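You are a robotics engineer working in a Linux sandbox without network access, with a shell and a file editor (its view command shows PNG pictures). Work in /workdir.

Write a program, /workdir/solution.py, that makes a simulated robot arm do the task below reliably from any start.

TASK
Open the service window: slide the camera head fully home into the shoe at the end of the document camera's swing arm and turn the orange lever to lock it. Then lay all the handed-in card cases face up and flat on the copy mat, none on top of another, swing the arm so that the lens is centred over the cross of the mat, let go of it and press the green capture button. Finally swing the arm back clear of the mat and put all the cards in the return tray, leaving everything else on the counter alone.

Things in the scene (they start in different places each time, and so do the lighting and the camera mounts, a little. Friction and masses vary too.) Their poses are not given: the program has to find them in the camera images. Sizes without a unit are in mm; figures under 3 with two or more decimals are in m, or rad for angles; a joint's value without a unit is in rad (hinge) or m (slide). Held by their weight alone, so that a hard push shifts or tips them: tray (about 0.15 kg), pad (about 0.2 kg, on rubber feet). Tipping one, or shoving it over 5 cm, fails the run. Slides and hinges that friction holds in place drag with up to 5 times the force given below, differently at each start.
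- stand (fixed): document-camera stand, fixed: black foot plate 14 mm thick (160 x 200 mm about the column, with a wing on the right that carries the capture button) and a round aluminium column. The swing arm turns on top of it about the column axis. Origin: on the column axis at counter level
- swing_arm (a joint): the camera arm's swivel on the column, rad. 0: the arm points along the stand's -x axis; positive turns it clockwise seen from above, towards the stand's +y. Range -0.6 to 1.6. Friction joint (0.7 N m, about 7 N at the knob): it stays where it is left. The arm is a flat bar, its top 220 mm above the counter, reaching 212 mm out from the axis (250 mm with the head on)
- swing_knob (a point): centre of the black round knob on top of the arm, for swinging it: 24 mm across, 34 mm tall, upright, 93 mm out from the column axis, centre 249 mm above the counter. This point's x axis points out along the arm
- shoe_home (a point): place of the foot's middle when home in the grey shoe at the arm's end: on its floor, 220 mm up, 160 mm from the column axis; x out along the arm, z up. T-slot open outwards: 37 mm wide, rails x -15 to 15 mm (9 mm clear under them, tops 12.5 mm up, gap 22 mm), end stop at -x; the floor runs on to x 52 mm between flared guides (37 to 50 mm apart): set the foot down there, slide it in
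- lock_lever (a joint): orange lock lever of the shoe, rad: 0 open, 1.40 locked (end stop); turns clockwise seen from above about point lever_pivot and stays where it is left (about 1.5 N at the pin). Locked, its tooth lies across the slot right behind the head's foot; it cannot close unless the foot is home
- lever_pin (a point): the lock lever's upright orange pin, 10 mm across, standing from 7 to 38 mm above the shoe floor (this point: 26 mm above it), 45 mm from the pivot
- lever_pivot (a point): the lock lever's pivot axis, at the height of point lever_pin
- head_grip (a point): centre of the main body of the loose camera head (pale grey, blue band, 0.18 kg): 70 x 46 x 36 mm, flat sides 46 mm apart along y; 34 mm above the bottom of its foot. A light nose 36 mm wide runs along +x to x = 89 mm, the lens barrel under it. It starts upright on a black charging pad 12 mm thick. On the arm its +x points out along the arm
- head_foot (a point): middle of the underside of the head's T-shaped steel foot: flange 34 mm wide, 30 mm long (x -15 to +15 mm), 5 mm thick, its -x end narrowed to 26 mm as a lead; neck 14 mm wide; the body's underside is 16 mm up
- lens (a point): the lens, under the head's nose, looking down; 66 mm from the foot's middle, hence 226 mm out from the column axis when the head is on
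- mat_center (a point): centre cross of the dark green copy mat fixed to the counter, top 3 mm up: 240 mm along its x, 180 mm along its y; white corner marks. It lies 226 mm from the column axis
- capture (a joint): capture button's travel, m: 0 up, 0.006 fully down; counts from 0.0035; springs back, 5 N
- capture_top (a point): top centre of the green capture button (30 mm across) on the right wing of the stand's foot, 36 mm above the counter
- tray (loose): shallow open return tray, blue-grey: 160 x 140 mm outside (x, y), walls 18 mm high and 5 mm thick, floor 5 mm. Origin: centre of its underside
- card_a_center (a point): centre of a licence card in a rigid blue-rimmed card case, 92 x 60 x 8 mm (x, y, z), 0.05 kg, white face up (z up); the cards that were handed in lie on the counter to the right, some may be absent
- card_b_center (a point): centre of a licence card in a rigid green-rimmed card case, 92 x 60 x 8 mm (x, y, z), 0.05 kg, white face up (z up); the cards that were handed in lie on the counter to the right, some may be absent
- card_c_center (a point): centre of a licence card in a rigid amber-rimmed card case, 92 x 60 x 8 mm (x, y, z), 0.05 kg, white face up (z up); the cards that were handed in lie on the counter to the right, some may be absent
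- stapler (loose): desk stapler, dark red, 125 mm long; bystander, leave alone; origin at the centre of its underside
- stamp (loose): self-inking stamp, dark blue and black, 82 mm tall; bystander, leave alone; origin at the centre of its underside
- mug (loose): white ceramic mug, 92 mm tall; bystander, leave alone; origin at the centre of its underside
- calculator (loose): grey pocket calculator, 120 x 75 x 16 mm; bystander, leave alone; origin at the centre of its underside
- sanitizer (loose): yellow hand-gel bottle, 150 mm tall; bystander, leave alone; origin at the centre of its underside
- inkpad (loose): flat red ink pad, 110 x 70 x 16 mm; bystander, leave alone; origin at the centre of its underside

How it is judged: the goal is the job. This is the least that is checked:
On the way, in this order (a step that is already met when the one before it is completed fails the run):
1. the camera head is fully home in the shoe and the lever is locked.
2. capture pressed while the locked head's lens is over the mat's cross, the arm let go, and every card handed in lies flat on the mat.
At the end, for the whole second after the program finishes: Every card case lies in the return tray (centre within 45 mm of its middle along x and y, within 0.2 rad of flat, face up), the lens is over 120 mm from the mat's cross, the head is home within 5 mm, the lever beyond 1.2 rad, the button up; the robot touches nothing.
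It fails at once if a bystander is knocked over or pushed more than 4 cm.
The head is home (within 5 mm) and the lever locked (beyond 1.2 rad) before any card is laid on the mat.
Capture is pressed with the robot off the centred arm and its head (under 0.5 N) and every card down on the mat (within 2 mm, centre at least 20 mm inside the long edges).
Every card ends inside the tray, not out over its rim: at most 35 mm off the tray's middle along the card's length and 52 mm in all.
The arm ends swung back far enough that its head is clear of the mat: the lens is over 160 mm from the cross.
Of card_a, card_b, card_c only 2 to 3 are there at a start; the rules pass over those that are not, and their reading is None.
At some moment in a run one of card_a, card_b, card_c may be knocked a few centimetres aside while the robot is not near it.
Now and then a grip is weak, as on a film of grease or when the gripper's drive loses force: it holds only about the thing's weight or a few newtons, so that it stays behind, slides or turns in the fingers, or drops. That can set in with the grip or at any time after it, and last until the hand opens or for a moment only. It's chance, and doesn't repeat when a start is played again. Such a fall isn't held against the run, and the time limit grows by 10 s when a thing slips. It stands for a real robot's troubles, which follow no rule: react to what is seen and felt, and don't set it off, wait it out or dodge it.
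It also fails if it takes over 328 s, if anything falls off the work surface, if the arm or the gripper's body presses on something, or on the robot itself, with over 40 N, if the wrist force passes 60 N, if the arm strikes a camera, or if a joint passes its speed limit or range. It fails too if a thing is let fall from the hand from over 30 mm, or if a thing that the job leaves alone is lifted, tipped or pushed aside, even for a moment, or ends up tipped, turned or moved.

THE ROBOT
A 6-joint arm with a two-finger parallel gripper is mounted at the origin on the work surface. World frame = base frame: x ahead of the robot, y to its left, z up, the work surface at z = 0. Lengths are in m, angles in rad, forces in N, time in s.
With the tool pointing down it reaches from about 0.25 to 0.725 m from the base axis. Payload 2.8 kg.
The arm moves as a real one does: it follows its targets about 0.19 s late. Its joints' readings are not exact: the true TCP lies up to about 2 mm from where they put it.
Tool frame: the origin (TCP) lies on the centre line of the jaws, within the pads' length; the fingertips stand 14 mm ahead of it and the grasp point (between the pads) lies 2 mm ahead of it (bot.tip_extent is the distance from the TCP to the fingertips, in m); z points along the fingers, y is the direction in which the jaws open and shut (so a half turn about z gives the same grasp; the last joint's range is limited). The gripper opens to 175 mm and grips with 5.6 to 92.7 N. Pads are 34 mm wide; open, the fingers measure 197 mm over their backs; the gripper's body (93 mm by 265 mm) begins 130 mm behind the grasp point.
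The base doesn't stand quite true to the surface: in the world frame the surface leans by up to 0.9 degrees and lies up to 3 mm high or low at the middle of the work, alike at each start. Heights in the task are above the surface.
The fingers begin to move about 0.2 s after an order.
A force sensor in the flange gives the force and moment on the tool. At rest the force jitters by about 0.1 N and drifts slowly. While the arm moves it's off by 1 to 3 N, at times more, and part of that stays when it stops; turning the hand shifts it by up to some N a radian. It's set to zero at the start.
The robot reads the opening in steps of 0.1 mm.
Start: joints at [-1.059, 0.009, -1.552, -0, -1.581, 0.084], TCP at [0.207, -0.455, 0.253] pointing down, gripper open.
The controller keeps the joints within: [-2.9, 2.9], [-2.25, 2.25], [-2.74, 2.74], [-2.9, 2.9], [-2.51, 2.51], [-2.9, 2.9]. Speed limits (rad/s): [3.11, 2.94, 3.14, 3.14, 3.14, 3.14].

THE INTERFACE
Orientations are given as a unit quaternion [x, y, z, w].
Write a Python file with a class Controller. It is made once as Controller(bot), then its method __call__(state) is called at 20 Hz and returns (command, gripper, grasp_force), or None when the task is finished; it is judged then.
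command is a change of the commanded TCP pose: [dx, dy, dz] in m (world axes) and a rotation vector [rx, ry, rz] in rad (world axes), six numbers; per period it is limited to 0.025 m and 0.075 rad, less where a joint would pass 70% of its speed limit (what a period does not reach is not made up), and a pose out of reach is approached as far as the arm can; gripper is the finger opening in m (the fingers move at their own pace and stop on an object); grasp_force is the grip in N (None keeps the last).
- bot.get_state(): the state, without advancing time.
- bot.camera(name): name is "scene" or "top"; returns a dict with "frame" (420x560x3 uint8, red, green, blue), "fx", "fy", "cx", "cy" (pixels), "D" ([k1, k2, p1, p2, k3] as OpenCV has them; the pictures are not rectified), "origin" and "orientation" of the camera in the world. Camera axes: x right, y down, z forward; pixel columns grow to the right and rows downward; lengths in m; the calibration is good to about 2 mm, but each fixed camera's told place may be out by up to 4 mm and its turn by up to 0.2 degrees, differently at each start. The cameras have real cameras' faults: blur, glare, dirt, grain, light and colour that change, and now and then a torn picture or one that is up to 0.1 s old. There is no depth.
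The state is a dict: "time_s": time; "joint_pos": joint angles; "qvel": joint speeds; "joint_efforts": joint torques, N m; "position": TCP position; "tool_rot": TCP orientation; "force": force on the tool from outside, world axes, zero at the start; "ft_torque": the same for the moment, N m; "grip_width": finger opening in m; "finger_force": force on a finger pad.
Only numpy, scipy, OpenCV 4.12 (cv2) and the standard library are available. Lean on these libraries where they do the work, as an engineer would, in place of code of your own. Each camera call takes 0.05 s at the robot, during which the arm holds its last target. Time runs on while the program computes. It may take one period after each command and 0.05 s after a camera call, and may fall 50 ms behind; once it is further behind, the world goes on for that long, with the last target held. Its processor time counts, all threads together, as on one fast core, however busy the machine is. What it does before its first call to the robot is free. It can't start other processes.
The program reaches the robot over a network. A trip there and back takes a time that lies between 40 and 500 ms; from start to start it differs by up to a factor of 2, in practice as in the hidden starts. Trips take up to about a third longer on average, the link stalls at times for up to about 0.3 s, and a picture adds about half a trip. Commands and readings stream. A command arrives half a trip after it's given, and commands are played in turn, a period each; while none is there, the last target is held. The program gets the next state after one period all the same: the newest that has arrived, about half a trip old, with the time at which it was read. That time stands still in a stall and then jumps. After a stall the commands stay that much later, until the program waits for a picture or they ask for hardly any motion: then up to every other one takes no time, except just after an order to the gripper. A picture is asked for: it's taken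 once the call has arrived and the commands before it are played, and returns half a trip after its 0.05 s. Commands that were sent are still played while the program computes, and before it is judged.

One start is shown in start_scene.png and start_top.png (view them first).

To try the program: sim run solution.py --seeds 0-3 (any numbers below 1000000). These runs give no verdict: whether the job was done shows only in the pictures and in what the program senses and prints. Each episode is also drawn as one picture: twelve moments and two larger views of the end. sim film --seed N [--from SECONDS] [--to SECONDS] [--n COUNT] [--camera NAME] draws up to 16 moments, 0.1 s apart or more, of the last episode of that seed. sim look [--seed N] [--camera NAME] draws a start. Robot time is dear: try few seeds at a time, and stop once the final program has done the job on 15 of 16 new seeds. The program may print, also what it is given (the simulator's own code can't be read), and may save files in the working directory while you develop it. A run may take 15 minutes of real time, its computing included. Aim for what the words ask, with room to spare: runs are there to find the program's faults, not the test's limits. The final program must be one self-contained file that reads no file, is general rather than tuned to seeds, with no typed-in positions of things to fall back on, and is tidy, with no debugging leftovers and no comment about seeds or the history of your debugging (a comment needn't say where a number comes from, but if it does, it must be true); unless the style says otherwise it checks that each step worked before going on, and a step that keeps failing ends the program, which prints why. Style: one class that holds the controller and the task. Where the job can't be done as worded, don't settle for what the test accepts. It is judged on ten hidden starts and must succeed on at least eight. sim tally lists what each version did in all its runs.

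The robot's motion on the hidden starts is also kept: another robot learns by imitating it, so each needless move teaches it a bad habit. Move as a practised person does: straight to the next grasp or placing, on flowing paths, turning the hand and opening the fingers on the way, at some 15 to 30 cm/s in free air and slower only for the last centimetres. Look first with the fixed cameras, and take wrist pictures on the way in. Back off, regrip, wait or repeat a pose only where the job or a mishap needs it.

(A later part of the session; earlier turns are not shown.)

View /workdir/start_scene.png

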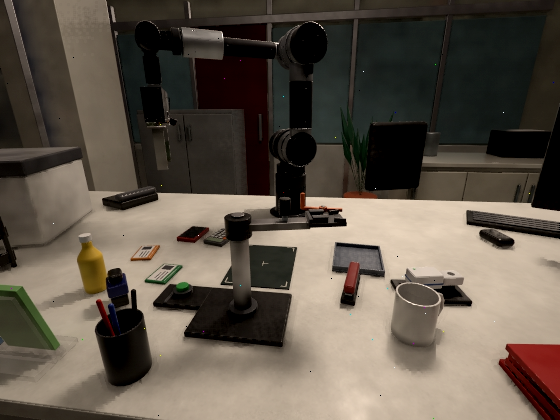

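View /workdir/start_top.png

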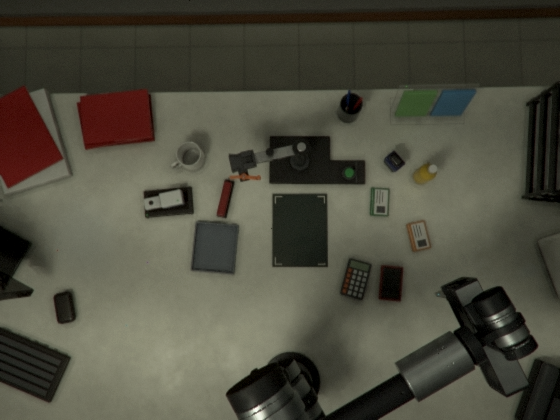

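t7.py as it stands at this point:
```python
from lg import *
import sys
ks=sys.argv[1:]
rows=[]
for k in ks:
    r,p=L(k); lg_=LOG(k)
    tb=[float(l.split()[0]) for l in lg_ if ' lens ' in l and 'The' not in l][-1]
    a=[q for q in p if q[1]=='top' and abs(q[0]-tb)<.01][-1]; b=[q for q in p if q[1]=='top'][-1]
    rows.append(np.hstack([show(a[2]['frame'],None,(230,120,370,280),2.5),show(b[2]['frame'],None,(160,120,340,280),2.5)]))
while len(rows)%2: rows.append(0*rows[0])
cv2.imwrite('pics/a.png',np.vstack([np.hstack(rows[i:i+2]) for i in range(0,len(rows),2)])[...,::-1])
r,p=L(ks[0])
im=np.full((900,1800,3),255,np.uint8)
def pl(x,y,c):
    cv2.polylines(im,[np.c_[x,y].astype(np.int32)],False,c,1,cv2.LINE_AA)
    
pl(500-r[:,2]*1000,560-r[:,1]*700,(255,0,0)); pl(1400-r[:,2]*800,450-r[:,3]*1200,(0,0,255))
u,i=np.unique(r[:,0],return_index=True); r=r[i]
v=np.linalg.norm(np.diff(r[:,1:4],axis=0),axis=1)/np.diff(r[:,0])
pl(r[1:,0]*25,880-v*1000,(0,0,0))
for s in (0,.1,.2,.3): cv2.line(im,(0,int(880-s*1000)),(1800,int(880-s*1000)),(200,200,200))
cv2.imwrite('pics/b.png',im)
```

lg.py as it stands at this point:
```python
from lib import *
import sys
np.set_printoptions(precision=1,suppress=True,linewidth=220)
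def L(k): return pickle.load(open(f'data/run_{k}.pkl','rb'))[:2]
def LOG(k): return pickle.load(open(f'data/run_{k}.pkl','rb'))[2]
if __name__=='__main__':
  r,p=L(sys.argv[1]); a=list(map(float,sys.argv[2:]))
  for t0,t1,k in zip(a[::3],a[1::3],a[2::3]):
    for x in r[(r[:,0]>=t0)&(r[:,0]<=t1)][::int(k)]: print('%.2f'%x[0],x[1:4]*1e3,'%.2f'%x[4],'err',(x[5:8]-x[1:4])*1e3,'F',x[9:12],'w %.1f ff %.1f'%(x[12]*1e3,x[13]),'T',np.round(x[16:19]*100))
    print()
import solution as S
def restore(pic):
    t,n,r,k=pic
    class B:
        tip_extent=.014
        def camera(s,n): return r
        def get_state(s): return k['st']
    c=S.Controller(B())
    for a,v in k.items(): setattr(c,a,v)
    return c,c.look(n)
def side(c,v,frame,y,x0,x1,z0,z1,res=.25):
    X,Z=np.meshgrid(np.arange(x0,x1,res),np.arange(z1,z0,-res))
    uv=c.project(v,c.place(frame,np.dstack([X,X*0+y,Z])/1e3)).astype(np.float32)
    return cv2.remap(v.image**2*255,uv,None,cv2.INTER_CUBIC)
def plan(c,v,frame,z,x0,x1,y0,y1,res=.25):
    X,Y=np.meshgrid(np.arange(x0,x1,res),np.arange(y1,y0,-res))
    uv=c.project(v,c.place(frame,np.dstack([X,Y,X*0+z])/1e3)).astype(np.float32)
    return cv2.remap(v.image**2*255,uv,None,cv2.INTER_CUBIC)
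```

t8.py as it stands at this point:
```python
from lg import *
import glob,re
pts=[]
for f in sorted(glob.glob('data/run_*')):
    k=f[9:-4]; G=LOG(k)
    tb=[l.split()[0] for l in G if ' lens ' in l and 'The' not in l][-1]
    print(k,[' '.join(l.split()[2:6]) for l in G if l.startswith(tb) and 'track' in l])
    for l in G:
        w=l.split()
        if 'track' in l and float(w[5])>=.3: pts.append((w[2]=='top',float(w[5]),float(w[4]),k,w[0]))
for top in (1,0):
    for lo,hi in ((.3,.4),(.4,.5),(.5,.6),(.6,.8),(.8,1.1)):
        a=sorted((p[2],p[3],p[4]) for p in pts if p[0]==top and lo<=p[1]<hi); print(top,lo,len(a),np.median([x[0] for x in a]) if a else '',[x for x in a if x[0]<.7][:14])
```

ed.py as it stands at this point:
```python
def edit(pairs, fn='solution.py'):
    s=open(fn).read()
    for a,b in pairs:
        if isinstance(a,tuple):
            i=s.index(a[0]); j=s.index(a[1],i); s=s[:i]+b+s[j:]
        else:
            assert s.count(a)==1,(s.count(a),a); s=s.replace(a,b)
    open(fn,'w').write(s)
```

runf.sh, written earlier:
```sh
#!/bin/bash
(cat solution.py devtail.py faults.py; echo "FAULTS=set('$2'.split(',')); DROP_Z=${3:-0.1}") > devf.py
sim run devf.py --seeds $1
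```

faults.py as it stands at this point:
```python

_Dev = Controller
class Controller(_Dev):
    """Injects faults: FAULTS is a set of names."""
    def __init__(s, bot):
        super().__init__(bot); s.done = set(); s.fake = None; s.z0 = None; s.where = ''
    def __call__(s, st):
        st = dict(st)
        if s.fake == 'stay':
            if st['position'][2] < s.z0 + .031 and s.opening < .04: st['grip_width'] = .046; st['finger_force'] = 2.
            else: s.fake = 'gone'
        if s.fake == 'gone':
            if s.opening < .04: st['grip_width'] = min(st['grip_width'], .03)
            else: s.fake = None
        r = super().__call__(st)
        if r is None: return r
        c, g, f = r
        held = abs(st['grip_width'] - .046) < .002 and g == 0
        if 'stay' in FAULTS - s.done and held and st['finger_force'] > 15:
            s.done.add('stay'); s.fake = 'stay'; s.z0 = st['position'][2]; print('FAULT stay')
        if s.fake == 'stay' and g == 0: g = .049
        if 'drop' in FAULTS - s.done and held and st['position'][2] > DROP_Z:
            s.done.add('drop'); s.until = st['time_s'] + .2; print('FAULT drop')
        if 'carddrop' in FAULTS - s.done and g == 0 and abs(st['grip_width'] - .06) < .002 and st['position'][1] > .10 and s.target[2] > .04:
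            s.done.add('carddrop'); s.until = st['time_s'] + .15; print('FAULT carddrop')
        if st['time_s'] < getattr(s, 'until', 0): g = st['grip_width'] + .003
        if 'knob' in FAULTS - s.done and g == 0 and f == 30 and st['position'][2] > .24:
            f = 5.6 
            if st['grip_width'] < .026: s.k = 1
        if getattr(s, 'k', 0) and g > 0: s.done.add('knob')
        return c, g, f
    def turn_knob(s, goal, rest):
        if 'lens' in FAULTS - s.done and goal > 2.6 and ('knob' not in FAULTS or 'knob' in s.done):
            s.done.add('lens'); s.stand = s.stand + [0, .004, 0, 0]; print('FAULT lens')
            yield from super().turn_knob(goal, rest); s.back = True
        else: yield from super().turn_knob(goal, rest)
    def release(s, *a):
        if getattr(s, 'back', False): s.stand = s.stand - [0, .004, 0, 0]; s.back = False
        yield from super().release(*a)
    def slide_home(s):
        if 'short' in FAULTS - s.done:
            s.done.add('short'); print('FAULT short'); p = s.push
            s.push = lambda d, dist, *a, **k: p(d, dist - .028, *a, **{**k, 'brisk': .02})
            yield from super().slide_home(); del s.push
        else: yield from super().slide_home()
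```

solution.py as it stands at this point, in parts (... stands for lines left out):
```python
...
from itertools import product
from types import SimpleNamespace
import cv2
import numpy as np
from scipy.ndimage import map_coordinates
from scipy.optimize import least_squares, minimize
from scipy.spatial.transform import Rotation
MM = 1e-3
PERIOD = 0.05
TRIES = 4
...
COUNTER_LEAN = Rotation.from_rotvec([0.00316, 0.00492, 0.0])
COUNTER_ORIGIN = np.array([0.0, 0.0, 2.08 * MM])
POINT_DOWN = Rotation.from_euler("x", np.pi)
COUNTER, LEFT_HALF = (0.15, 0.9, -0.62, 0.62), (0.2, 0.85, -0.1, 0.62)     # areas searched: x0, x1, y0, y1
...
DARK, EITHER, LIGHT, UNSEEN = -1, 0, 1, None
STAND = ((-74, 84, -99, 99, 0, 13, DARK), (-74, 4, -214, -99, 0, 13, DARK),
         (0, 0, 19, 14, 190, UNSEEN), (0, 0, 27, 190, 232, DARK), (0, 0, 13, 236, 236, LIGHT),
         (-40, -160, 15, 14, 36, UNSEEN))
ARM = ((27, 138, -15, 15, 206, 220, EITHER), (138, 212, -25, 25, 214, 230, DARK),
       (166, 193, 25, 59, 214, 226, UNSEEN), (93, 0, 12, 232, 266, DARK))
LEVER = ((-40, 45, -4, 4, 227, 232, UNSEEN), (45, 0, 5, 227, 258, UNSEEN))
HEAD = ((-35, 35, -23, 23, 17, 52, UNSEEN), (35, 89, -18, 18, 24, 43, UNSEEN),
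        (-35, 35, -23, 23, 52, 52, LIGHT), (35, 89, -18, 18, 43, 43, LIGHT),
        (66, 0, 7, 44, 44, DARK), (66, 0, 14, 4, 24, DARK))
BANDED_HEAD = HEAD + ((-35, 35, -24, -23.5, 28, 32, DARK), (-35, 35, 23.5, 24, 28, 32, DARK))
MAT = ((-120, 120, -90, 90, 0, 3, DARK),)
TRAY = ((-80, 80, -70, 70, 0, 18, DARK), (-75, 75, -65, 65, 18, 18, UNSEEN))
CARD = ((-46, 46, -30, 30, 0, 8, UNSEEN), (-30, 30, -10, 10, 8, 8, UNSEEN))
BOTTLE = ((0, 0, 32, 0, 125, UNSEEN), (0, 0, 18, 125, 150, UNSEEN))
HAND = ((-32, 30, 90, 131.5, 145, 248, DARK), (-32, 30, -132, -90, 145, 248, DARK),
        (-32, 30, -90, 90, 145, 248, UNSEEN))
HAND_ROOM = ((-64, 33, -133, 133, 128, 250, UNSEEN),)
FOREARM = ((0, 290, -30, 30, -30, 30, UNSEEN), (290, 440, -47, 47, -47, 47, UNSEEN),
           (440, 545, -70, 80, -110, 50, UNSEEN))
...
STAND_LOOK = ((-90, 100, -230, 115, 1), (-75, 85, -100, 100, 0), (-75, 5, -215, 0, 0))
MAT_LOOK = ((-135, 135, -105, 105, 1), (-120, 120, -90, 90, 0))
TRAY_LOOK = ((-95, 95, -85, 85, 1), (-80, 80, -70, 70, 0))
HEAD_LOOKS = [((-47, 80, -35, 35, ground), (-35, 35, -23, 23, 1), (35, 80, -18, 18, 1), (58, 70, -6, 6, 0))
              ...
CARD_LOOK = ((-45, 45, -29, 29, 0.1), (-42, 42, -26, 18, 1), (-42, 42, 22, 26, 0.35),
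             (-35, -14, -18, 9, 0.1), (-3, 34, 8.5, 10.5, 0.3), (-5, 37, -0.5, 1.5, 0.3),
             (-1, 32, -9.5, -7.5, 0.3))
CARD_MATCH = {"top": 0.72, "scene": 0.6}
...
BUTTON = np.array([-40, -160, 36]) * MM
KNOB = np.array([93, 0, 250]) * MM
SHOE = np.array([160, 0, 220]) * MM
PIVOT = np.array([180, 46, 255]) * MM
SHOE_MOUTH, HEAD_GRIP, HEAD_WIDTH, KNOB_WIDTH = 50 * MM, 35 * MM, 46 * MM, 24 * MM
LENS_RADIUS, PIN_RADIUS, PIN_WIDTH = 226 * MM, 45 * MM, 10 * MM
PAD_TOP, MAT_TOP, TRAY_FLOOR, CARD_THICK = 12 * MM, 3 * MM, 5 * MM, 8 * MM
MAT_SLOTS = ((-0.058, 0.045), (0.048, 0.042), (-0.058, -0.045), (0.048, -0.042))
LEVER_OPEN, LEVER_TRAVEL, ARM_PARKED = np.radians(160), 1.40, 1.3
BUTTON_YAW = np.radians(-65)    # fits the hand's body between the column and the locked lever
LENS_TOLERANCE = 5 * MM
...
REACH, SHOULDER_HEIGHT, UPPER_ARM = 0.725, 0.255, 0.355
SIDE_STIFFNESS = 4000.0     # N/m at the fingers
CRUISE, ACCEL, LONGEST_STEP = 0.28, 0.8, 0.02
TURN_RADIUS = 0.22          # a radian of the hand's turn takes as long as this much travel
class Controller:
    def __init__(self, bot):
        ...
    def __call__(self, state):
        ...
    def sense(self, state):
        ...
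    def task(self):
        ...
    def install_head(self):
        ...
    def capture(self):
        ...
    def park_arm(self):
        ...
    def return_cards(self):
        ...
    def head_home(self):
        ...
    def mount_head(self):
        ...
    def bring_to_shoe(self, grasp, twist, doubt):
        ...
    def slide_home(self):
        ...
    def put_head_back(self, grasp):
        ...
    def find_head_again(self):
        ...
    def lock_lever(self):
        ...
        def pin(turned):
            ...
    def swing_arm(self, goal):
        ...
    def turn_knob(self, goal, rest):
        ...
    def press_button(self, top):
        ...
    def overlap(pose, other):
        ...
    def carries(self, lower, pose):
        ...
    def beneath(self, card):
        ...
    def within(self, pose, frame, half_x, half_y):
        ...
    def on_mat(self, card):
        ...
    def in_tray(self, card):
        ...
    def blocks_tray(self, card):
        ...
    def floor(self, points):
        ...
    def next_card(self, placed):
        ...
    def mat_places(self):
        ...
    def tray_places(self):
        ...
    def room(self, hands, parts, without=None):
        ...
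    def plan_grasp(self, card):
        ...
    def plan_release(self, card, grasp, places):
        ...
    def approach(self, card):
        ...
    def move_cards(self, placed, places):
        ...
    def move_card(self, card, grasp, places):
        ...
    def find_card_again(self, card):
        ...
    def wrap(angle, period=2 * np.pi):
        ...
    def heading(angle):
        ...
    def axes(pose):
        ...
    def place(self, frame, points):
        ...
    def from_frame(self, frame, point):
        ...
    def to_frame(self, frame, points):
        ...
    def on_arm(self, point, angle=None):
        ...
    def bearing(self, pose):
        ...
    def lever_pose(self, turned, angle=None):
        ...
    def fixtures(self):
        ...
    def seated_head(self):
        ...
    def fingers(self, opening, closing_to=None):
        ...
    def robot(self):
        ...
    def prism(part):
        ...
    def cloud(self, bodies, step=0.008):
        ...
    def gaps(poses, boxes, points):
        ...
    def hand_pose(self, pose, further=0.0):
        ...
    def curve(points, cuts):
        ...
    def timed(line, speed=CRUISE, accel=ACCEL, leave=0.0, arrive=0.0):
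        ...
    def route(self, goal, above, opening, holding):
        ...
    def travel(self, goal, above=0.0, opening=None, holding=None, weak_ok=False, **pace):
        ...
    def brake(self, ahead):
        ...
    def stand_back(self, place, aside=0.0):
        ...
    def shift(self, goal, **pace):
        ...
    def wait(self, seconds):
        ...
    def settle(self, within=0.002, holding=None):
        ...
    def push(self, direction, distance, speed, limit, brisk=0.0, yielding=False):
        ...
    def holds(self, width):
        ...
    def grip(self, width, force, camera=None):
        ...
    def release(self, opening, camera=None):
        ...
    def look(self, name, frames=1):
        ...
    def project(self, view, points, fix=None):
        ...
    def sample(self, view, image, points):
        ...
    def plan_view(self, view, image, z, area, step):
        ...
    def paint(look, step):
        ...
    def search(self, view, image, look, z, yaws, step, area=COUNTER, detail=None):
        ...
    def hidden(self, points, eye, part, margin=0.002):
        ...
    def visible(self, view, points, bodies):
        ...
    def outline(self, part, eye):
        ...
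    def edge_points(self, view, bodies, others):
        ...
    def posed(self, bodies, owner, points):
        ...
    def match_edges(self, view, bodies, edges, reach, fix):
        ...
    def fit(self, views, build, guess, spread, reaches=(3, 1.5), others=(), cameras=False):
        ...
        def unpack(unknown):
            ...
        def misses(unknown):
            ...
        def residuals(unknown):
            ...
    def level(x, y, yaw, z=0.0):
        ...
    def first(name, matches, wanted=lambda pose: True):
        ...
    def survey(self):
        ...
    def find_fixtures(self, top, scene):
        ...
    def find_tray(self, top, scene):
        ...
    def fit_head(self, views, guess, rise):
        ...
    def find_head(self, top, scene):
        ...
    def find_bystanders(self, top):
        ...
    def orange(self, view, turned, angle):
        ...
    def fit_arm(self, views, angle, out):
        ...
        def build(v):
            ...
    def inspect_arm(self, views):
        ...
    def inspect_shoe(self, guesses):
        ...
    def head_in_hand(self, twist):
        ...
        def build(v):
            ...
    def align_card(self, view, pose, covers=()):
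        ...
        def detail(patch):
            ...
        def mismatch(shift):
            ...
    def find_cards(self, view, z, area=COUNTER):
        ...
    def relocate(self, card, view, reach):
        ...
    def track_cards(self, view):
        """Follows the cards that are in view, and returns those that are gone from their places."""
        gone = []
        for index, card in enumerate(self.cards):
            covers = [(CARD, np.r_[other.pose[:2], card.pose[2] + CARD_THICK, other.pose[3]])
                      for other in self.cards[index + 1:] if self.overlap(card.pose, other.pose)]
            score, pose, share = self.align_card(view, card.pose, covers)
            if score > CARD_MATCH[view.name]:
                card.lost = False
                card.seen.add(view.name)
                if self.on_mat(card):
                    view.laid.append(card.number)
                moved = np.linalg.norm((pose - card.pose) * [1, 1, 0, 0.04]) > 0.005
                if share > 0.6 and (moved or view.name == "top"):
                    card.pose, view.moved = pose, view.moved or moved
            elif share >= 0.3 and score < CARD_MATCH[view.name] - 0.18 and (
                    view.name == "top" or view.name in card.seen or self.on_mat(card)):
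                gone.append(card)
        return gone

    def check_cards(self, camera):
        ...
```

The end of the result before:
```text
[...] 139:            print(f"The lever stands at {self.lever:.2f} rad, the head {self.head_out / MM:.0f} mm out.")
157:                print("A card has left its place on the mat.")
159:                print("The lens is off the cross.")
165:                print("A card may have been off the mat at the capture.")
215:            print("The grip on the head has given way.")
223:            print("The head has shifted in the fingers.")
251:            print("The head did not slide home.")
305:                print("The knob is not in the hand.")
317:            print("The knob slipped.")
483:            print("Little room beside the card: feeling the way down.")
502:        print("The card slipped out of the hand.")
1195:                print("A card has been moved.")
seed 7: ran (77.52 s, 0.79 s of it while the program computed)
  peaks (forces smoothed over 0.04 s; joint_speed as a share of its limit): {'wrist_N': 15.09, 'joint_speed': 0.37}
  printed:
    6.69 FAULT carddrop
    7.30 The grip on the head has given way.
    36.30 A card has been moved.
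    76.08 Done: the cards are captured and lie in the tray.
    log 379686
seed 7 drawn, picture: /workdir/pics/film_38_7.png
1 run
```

```bash
cd /workdir && sed -i "s/if 'carddrop' in FAULTS - s.done and g == 0/if 'carddrop' in FAULTS - s.done and s.lever > 1 and st['finger_force'] > 10 and g == 0/; s/st\['position'\]\[1\] > .10 and/st['position'][1] > .13 and/" faults.py && ./runf.sh 8 carddrop && python3 t7.py 410474 379686
```

View /workdir/pics/a.png

```text
seed 8: ran (64.28 s, 1.1 s of it while the program computed)
  peaks (forces smoothed over 0.04 s; joint_speed as a share of its limit): {'wrist_N': 17.33, 'joint_speed': 0.36}
  printed:
    17.50 A card has been moved.
    50.65 FAULT carddrop
    51.35 The card slipped out of the hand.
    59.67 A card has been moved.
    62.77 Done: the cards are captured and lie in the tray.
    log 410474
seed 8 drawn, picture: /workdir/pics/film_39_8.png
1 run
Traceback (most recent call last):
  File "/workdir/t7.py", line 7, in <module>
    tb=[float(l.split()[0]) for l in lg_ if ' lens ' in l and 'The' not in l][-1]
       ~~~~~~~~~~~~~~~~~~~~~~~~~~~~~~~~~~~~~~~~~~~~~~~~~~~~~~~~~~~~~~~~~~~~~~^^^^
IndexError: list index out of range
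```

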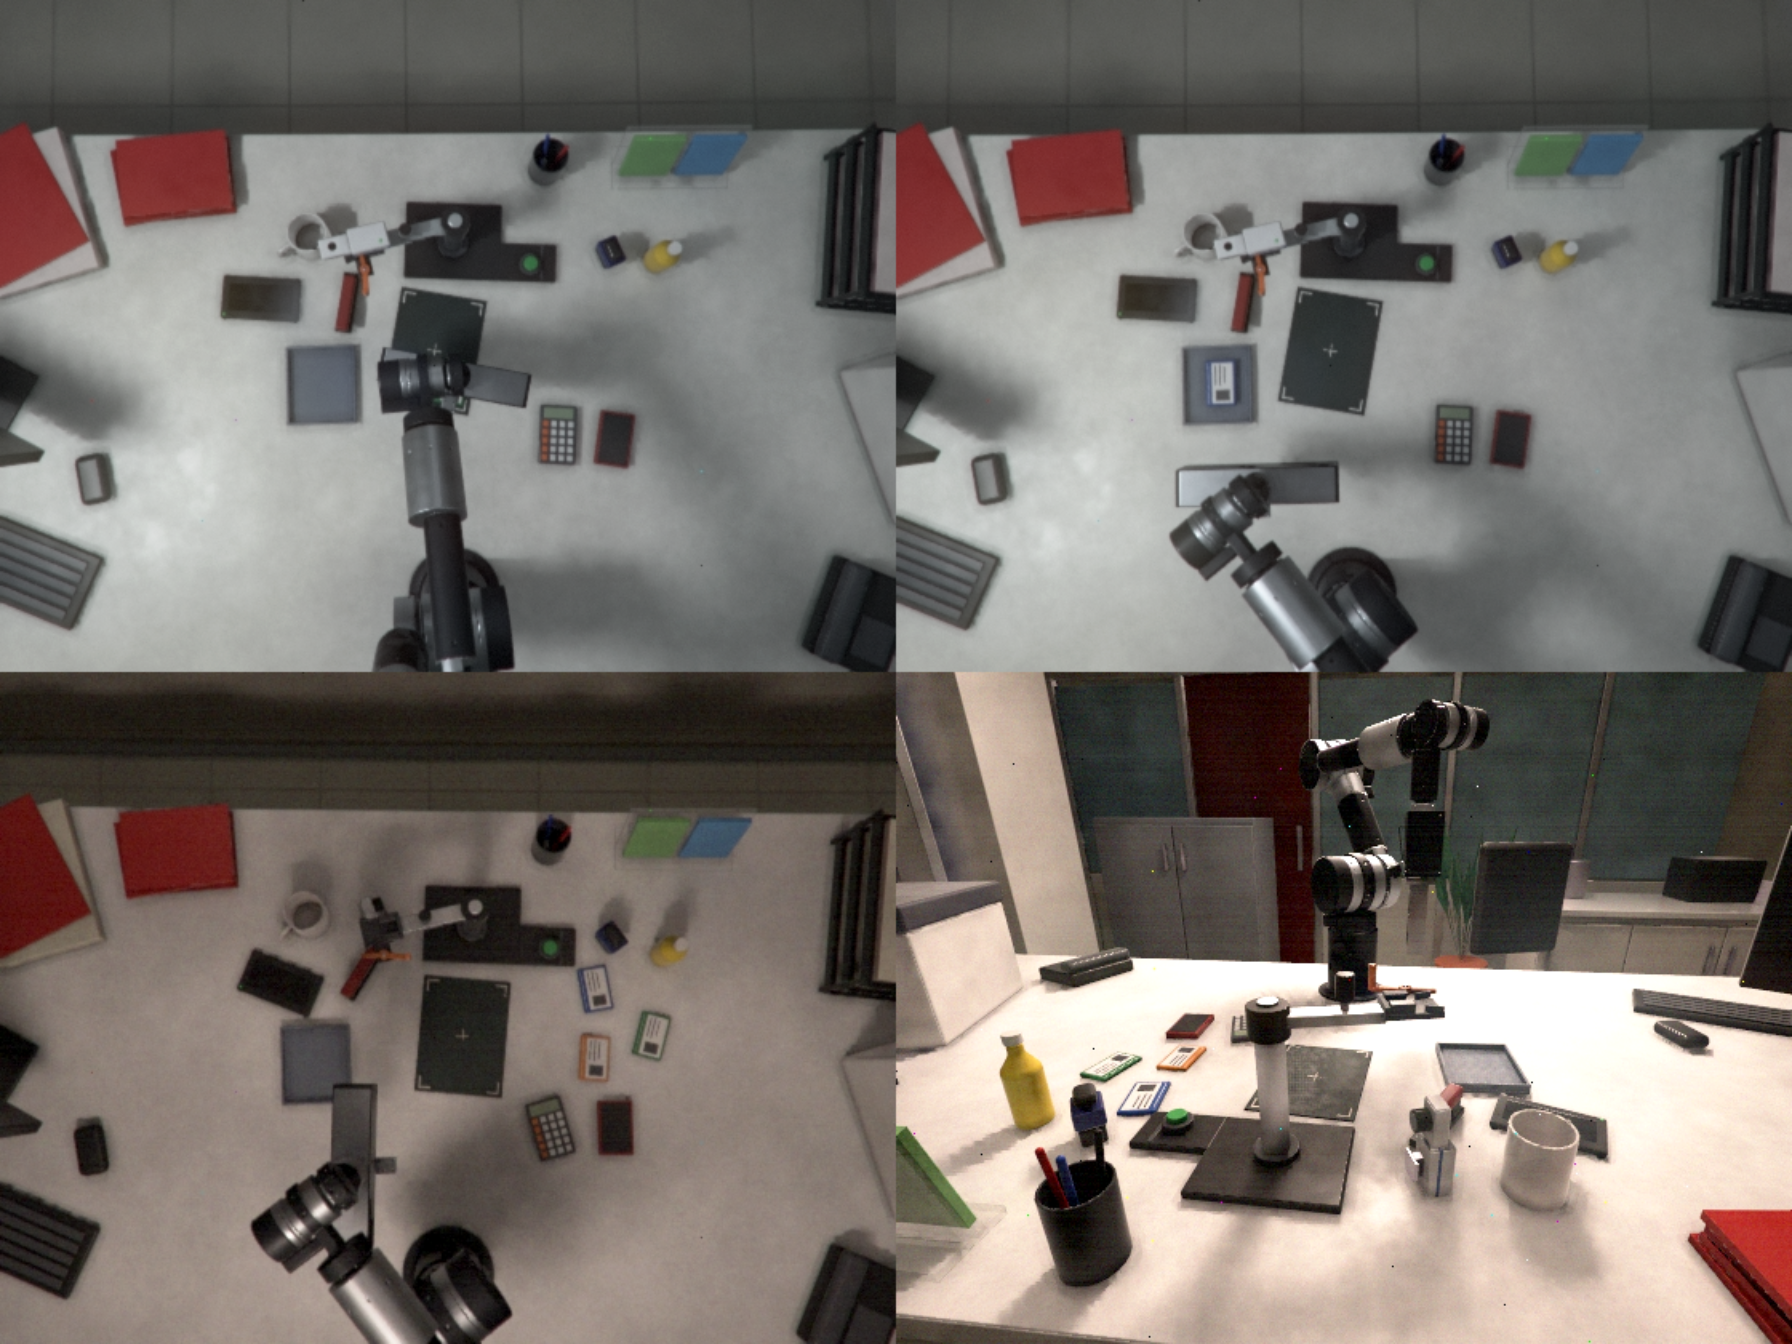

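```bash
cd /workdir && cat > t8.py <<'EOF'
from lg import *
import sys
tiles=[]
for a in sys.argv[1:]:
    k,t=a.split(':'); t=float(t)
    r,p=L(k); i=min(range(len(p)),key=lambda i:abs(p[i][0]-t)-1e-6*i)
    for j in (i,min(i+3,len(p)-1)):
        c,v=restore(p[j]); im=p[j][2]['frame'][...,::-1].copy(); im=cv2.resize(im,None,fx=2,fy=2)
        for cd in c.cards:
            s,ps,sh=c.align_card(v,cd.pose); print(k,p[j][0],p[j][1],cd.number,cd.pose*1e3,cd.lost,'%.2f %.2f'%(s,sh))
            cv2.polylines(im,[(c.project(v,c.place(cd.pose,np.c_[c.prism(S.CARD[0])[0],[.008]*4]))*2+.5).astype(np.int32)],True,(0,0,255))
        tiles.append(im[200:700,200:1000])
cv2.imwrite('pics/a.png',np.vstack([np.hstack(tiles[i:i+2]) for i in range(0,len(tiles),2)]))
EOF
python3 t8.py 410474:59.6 379686:36.25
```

View /workdir/pics/a.png

```text
410474 59.675 top 0 [425.3 236.6   5.  156.5] False 0.67 0.43
410474 59.675 top 1 [ 429.7  251.5   13.  1733.7] False 0.48 0.33
410474 61.7417 top 0 [425.3 236.6   5.  156.5] False 0.57 1.00
410474 61.7417 top 1 [ 429.7  251.5   13.  1733.7] True 0.94 1.00
379686 36.3 scene 0 [ 486.3 -412.9    0.    90.1] False 0.84 1.00
379686 36.3 scene 1 [419.1  36.2   3.   41.2] False 0.09 1.00
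379686 41.2333 top 0 [ 486.3 -412.9    0.    90.1] False 0.93 1.00
379686 41.2333 top 1 [419.1  36.2   3.   41.2] False 0.00 0.00
```

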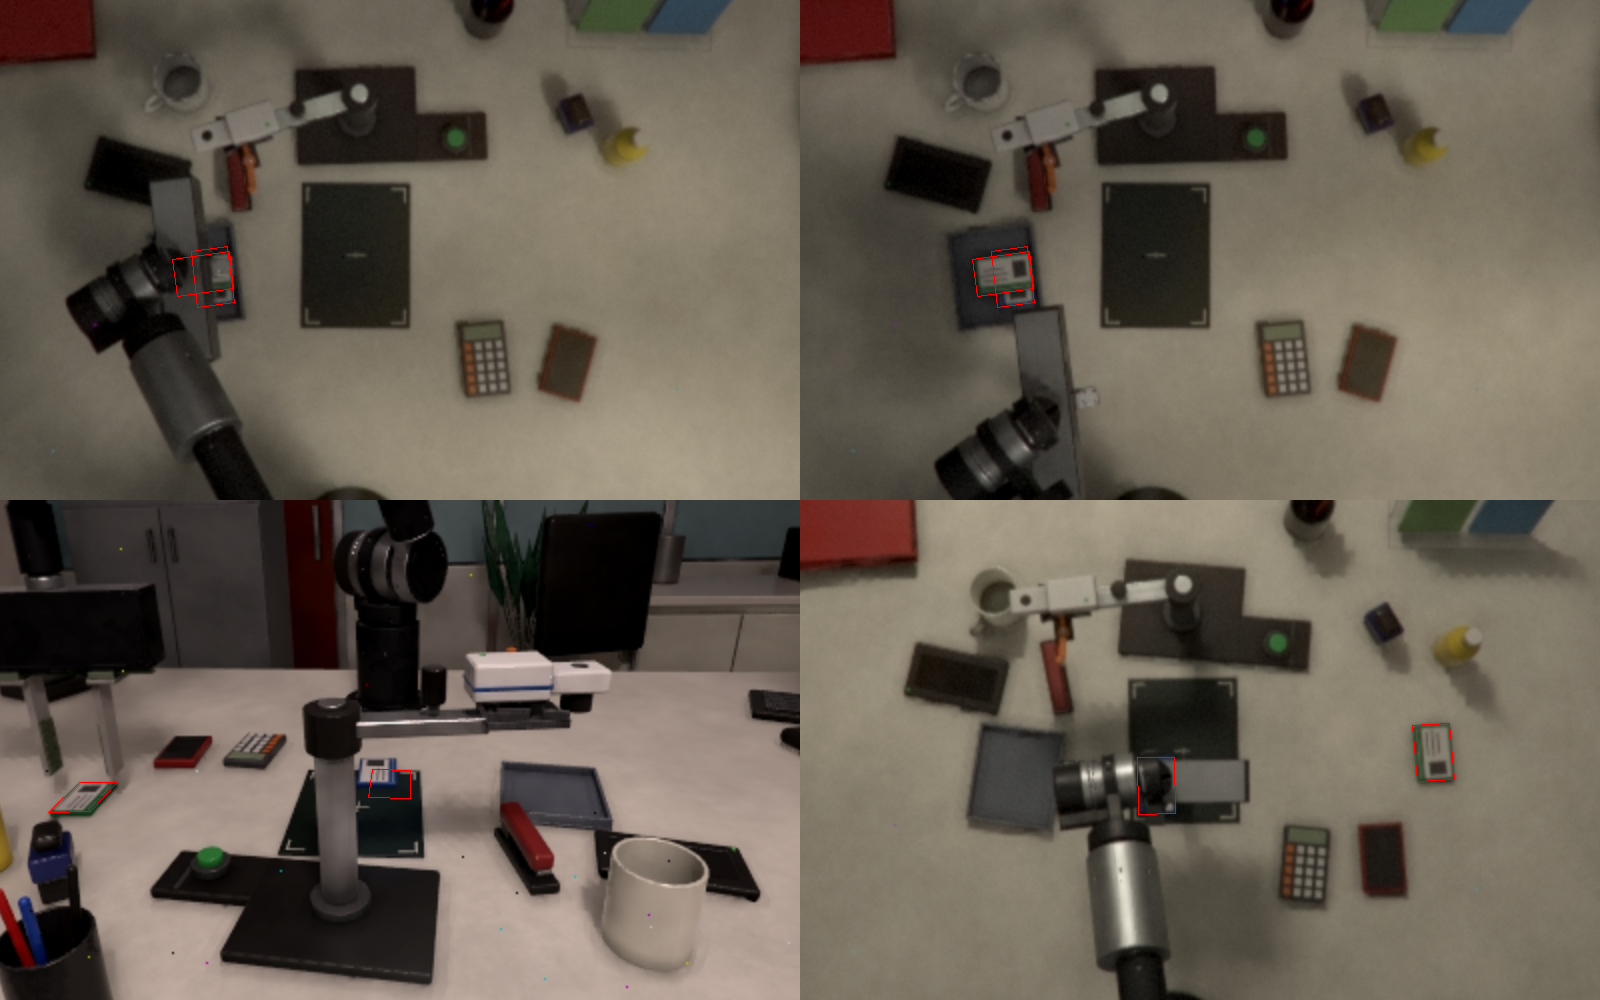

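```bash
cd /workdir && cat > e3.py <<'EOF'
from ed import edit
edit([
('''            elif share >= 0.3 and score < CARD_MATCH[view.name] - 0.18 and (
                    view.name == "top" or view.name in card.seen or self.on_mat(card)):
                gone.append(card)
''','''            elif share >= 0.3 and score < CARD_MATCH[view.name] - 0.18:
                between_fingers = np.linalg.norm((card.pose - self.pose)[:3]) < 0.035
                if not between_fingers and (view.name == "top" or view.name in card.seen or self.on_mat(card)):
                    gone.append(card)
''')])
EOF
python3 e3.py; md5sum solution.py; sim run solution.py --seeds 100-103
```

```text
c32b0266094f282677d447ffab26497f  solution.py
seed 100: ran (63.35 s, 0.82 s of it while the program computed)
  peaks (forces smoothed over 0.04 s; joint_speed as a share of its limit): {'wrist_N': 18.14, 'joint_speed': 0.38}
  printed:
    A card has been moved.
    Done: the cards are captured and lie in the tray.
seed 101: ran (71.5 s, 0.75 s of it while the program computed)
  peaks (forces smoothed over 0.04 s; joint_speed as a share of its limit): {'wrist_N': 13.56, 'joint_speed': 0.4}
  printed:
    A card has been moved.
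    Done: the cards are captured and lie in the tray.
seed 102: ran (62.96 s, 0.77 s of it while the program computed)
  peaks (forces smoothed over 0.04 s; joint_speed as a share of its limit): {'wrist_N': 16.22, 'joint_speed': 0.37}
  printed:
    A card has been moved.
    The card slipped out of the hand.
    Done: the cards are captured and lie in the tray.
seed 103: ran (62.84 s, 0.61 s of it while the program computed)
  peaks (forces smoothed over 0.04 s; joint_speed as a share of its limit): {'wrist_N': 19.93, 'joint_speed': 0.36}
  printed:
    A card has been moved.
    The card slipped out of the hand.
    Done: the cards are captured and lie in the tray.
seed 100 drawn, picture: /workdir/pics/film_43_100.png
seed 101 drawn, picture: /workdir/pics/film_43_101.png
seed 102 drawn, picture: /workdir/pics/film_43_102.png
seed 103 drawn, picture: /workdir/pics/film_43_103.png
4 run
```

View /workdir/pics/film_43_100.png

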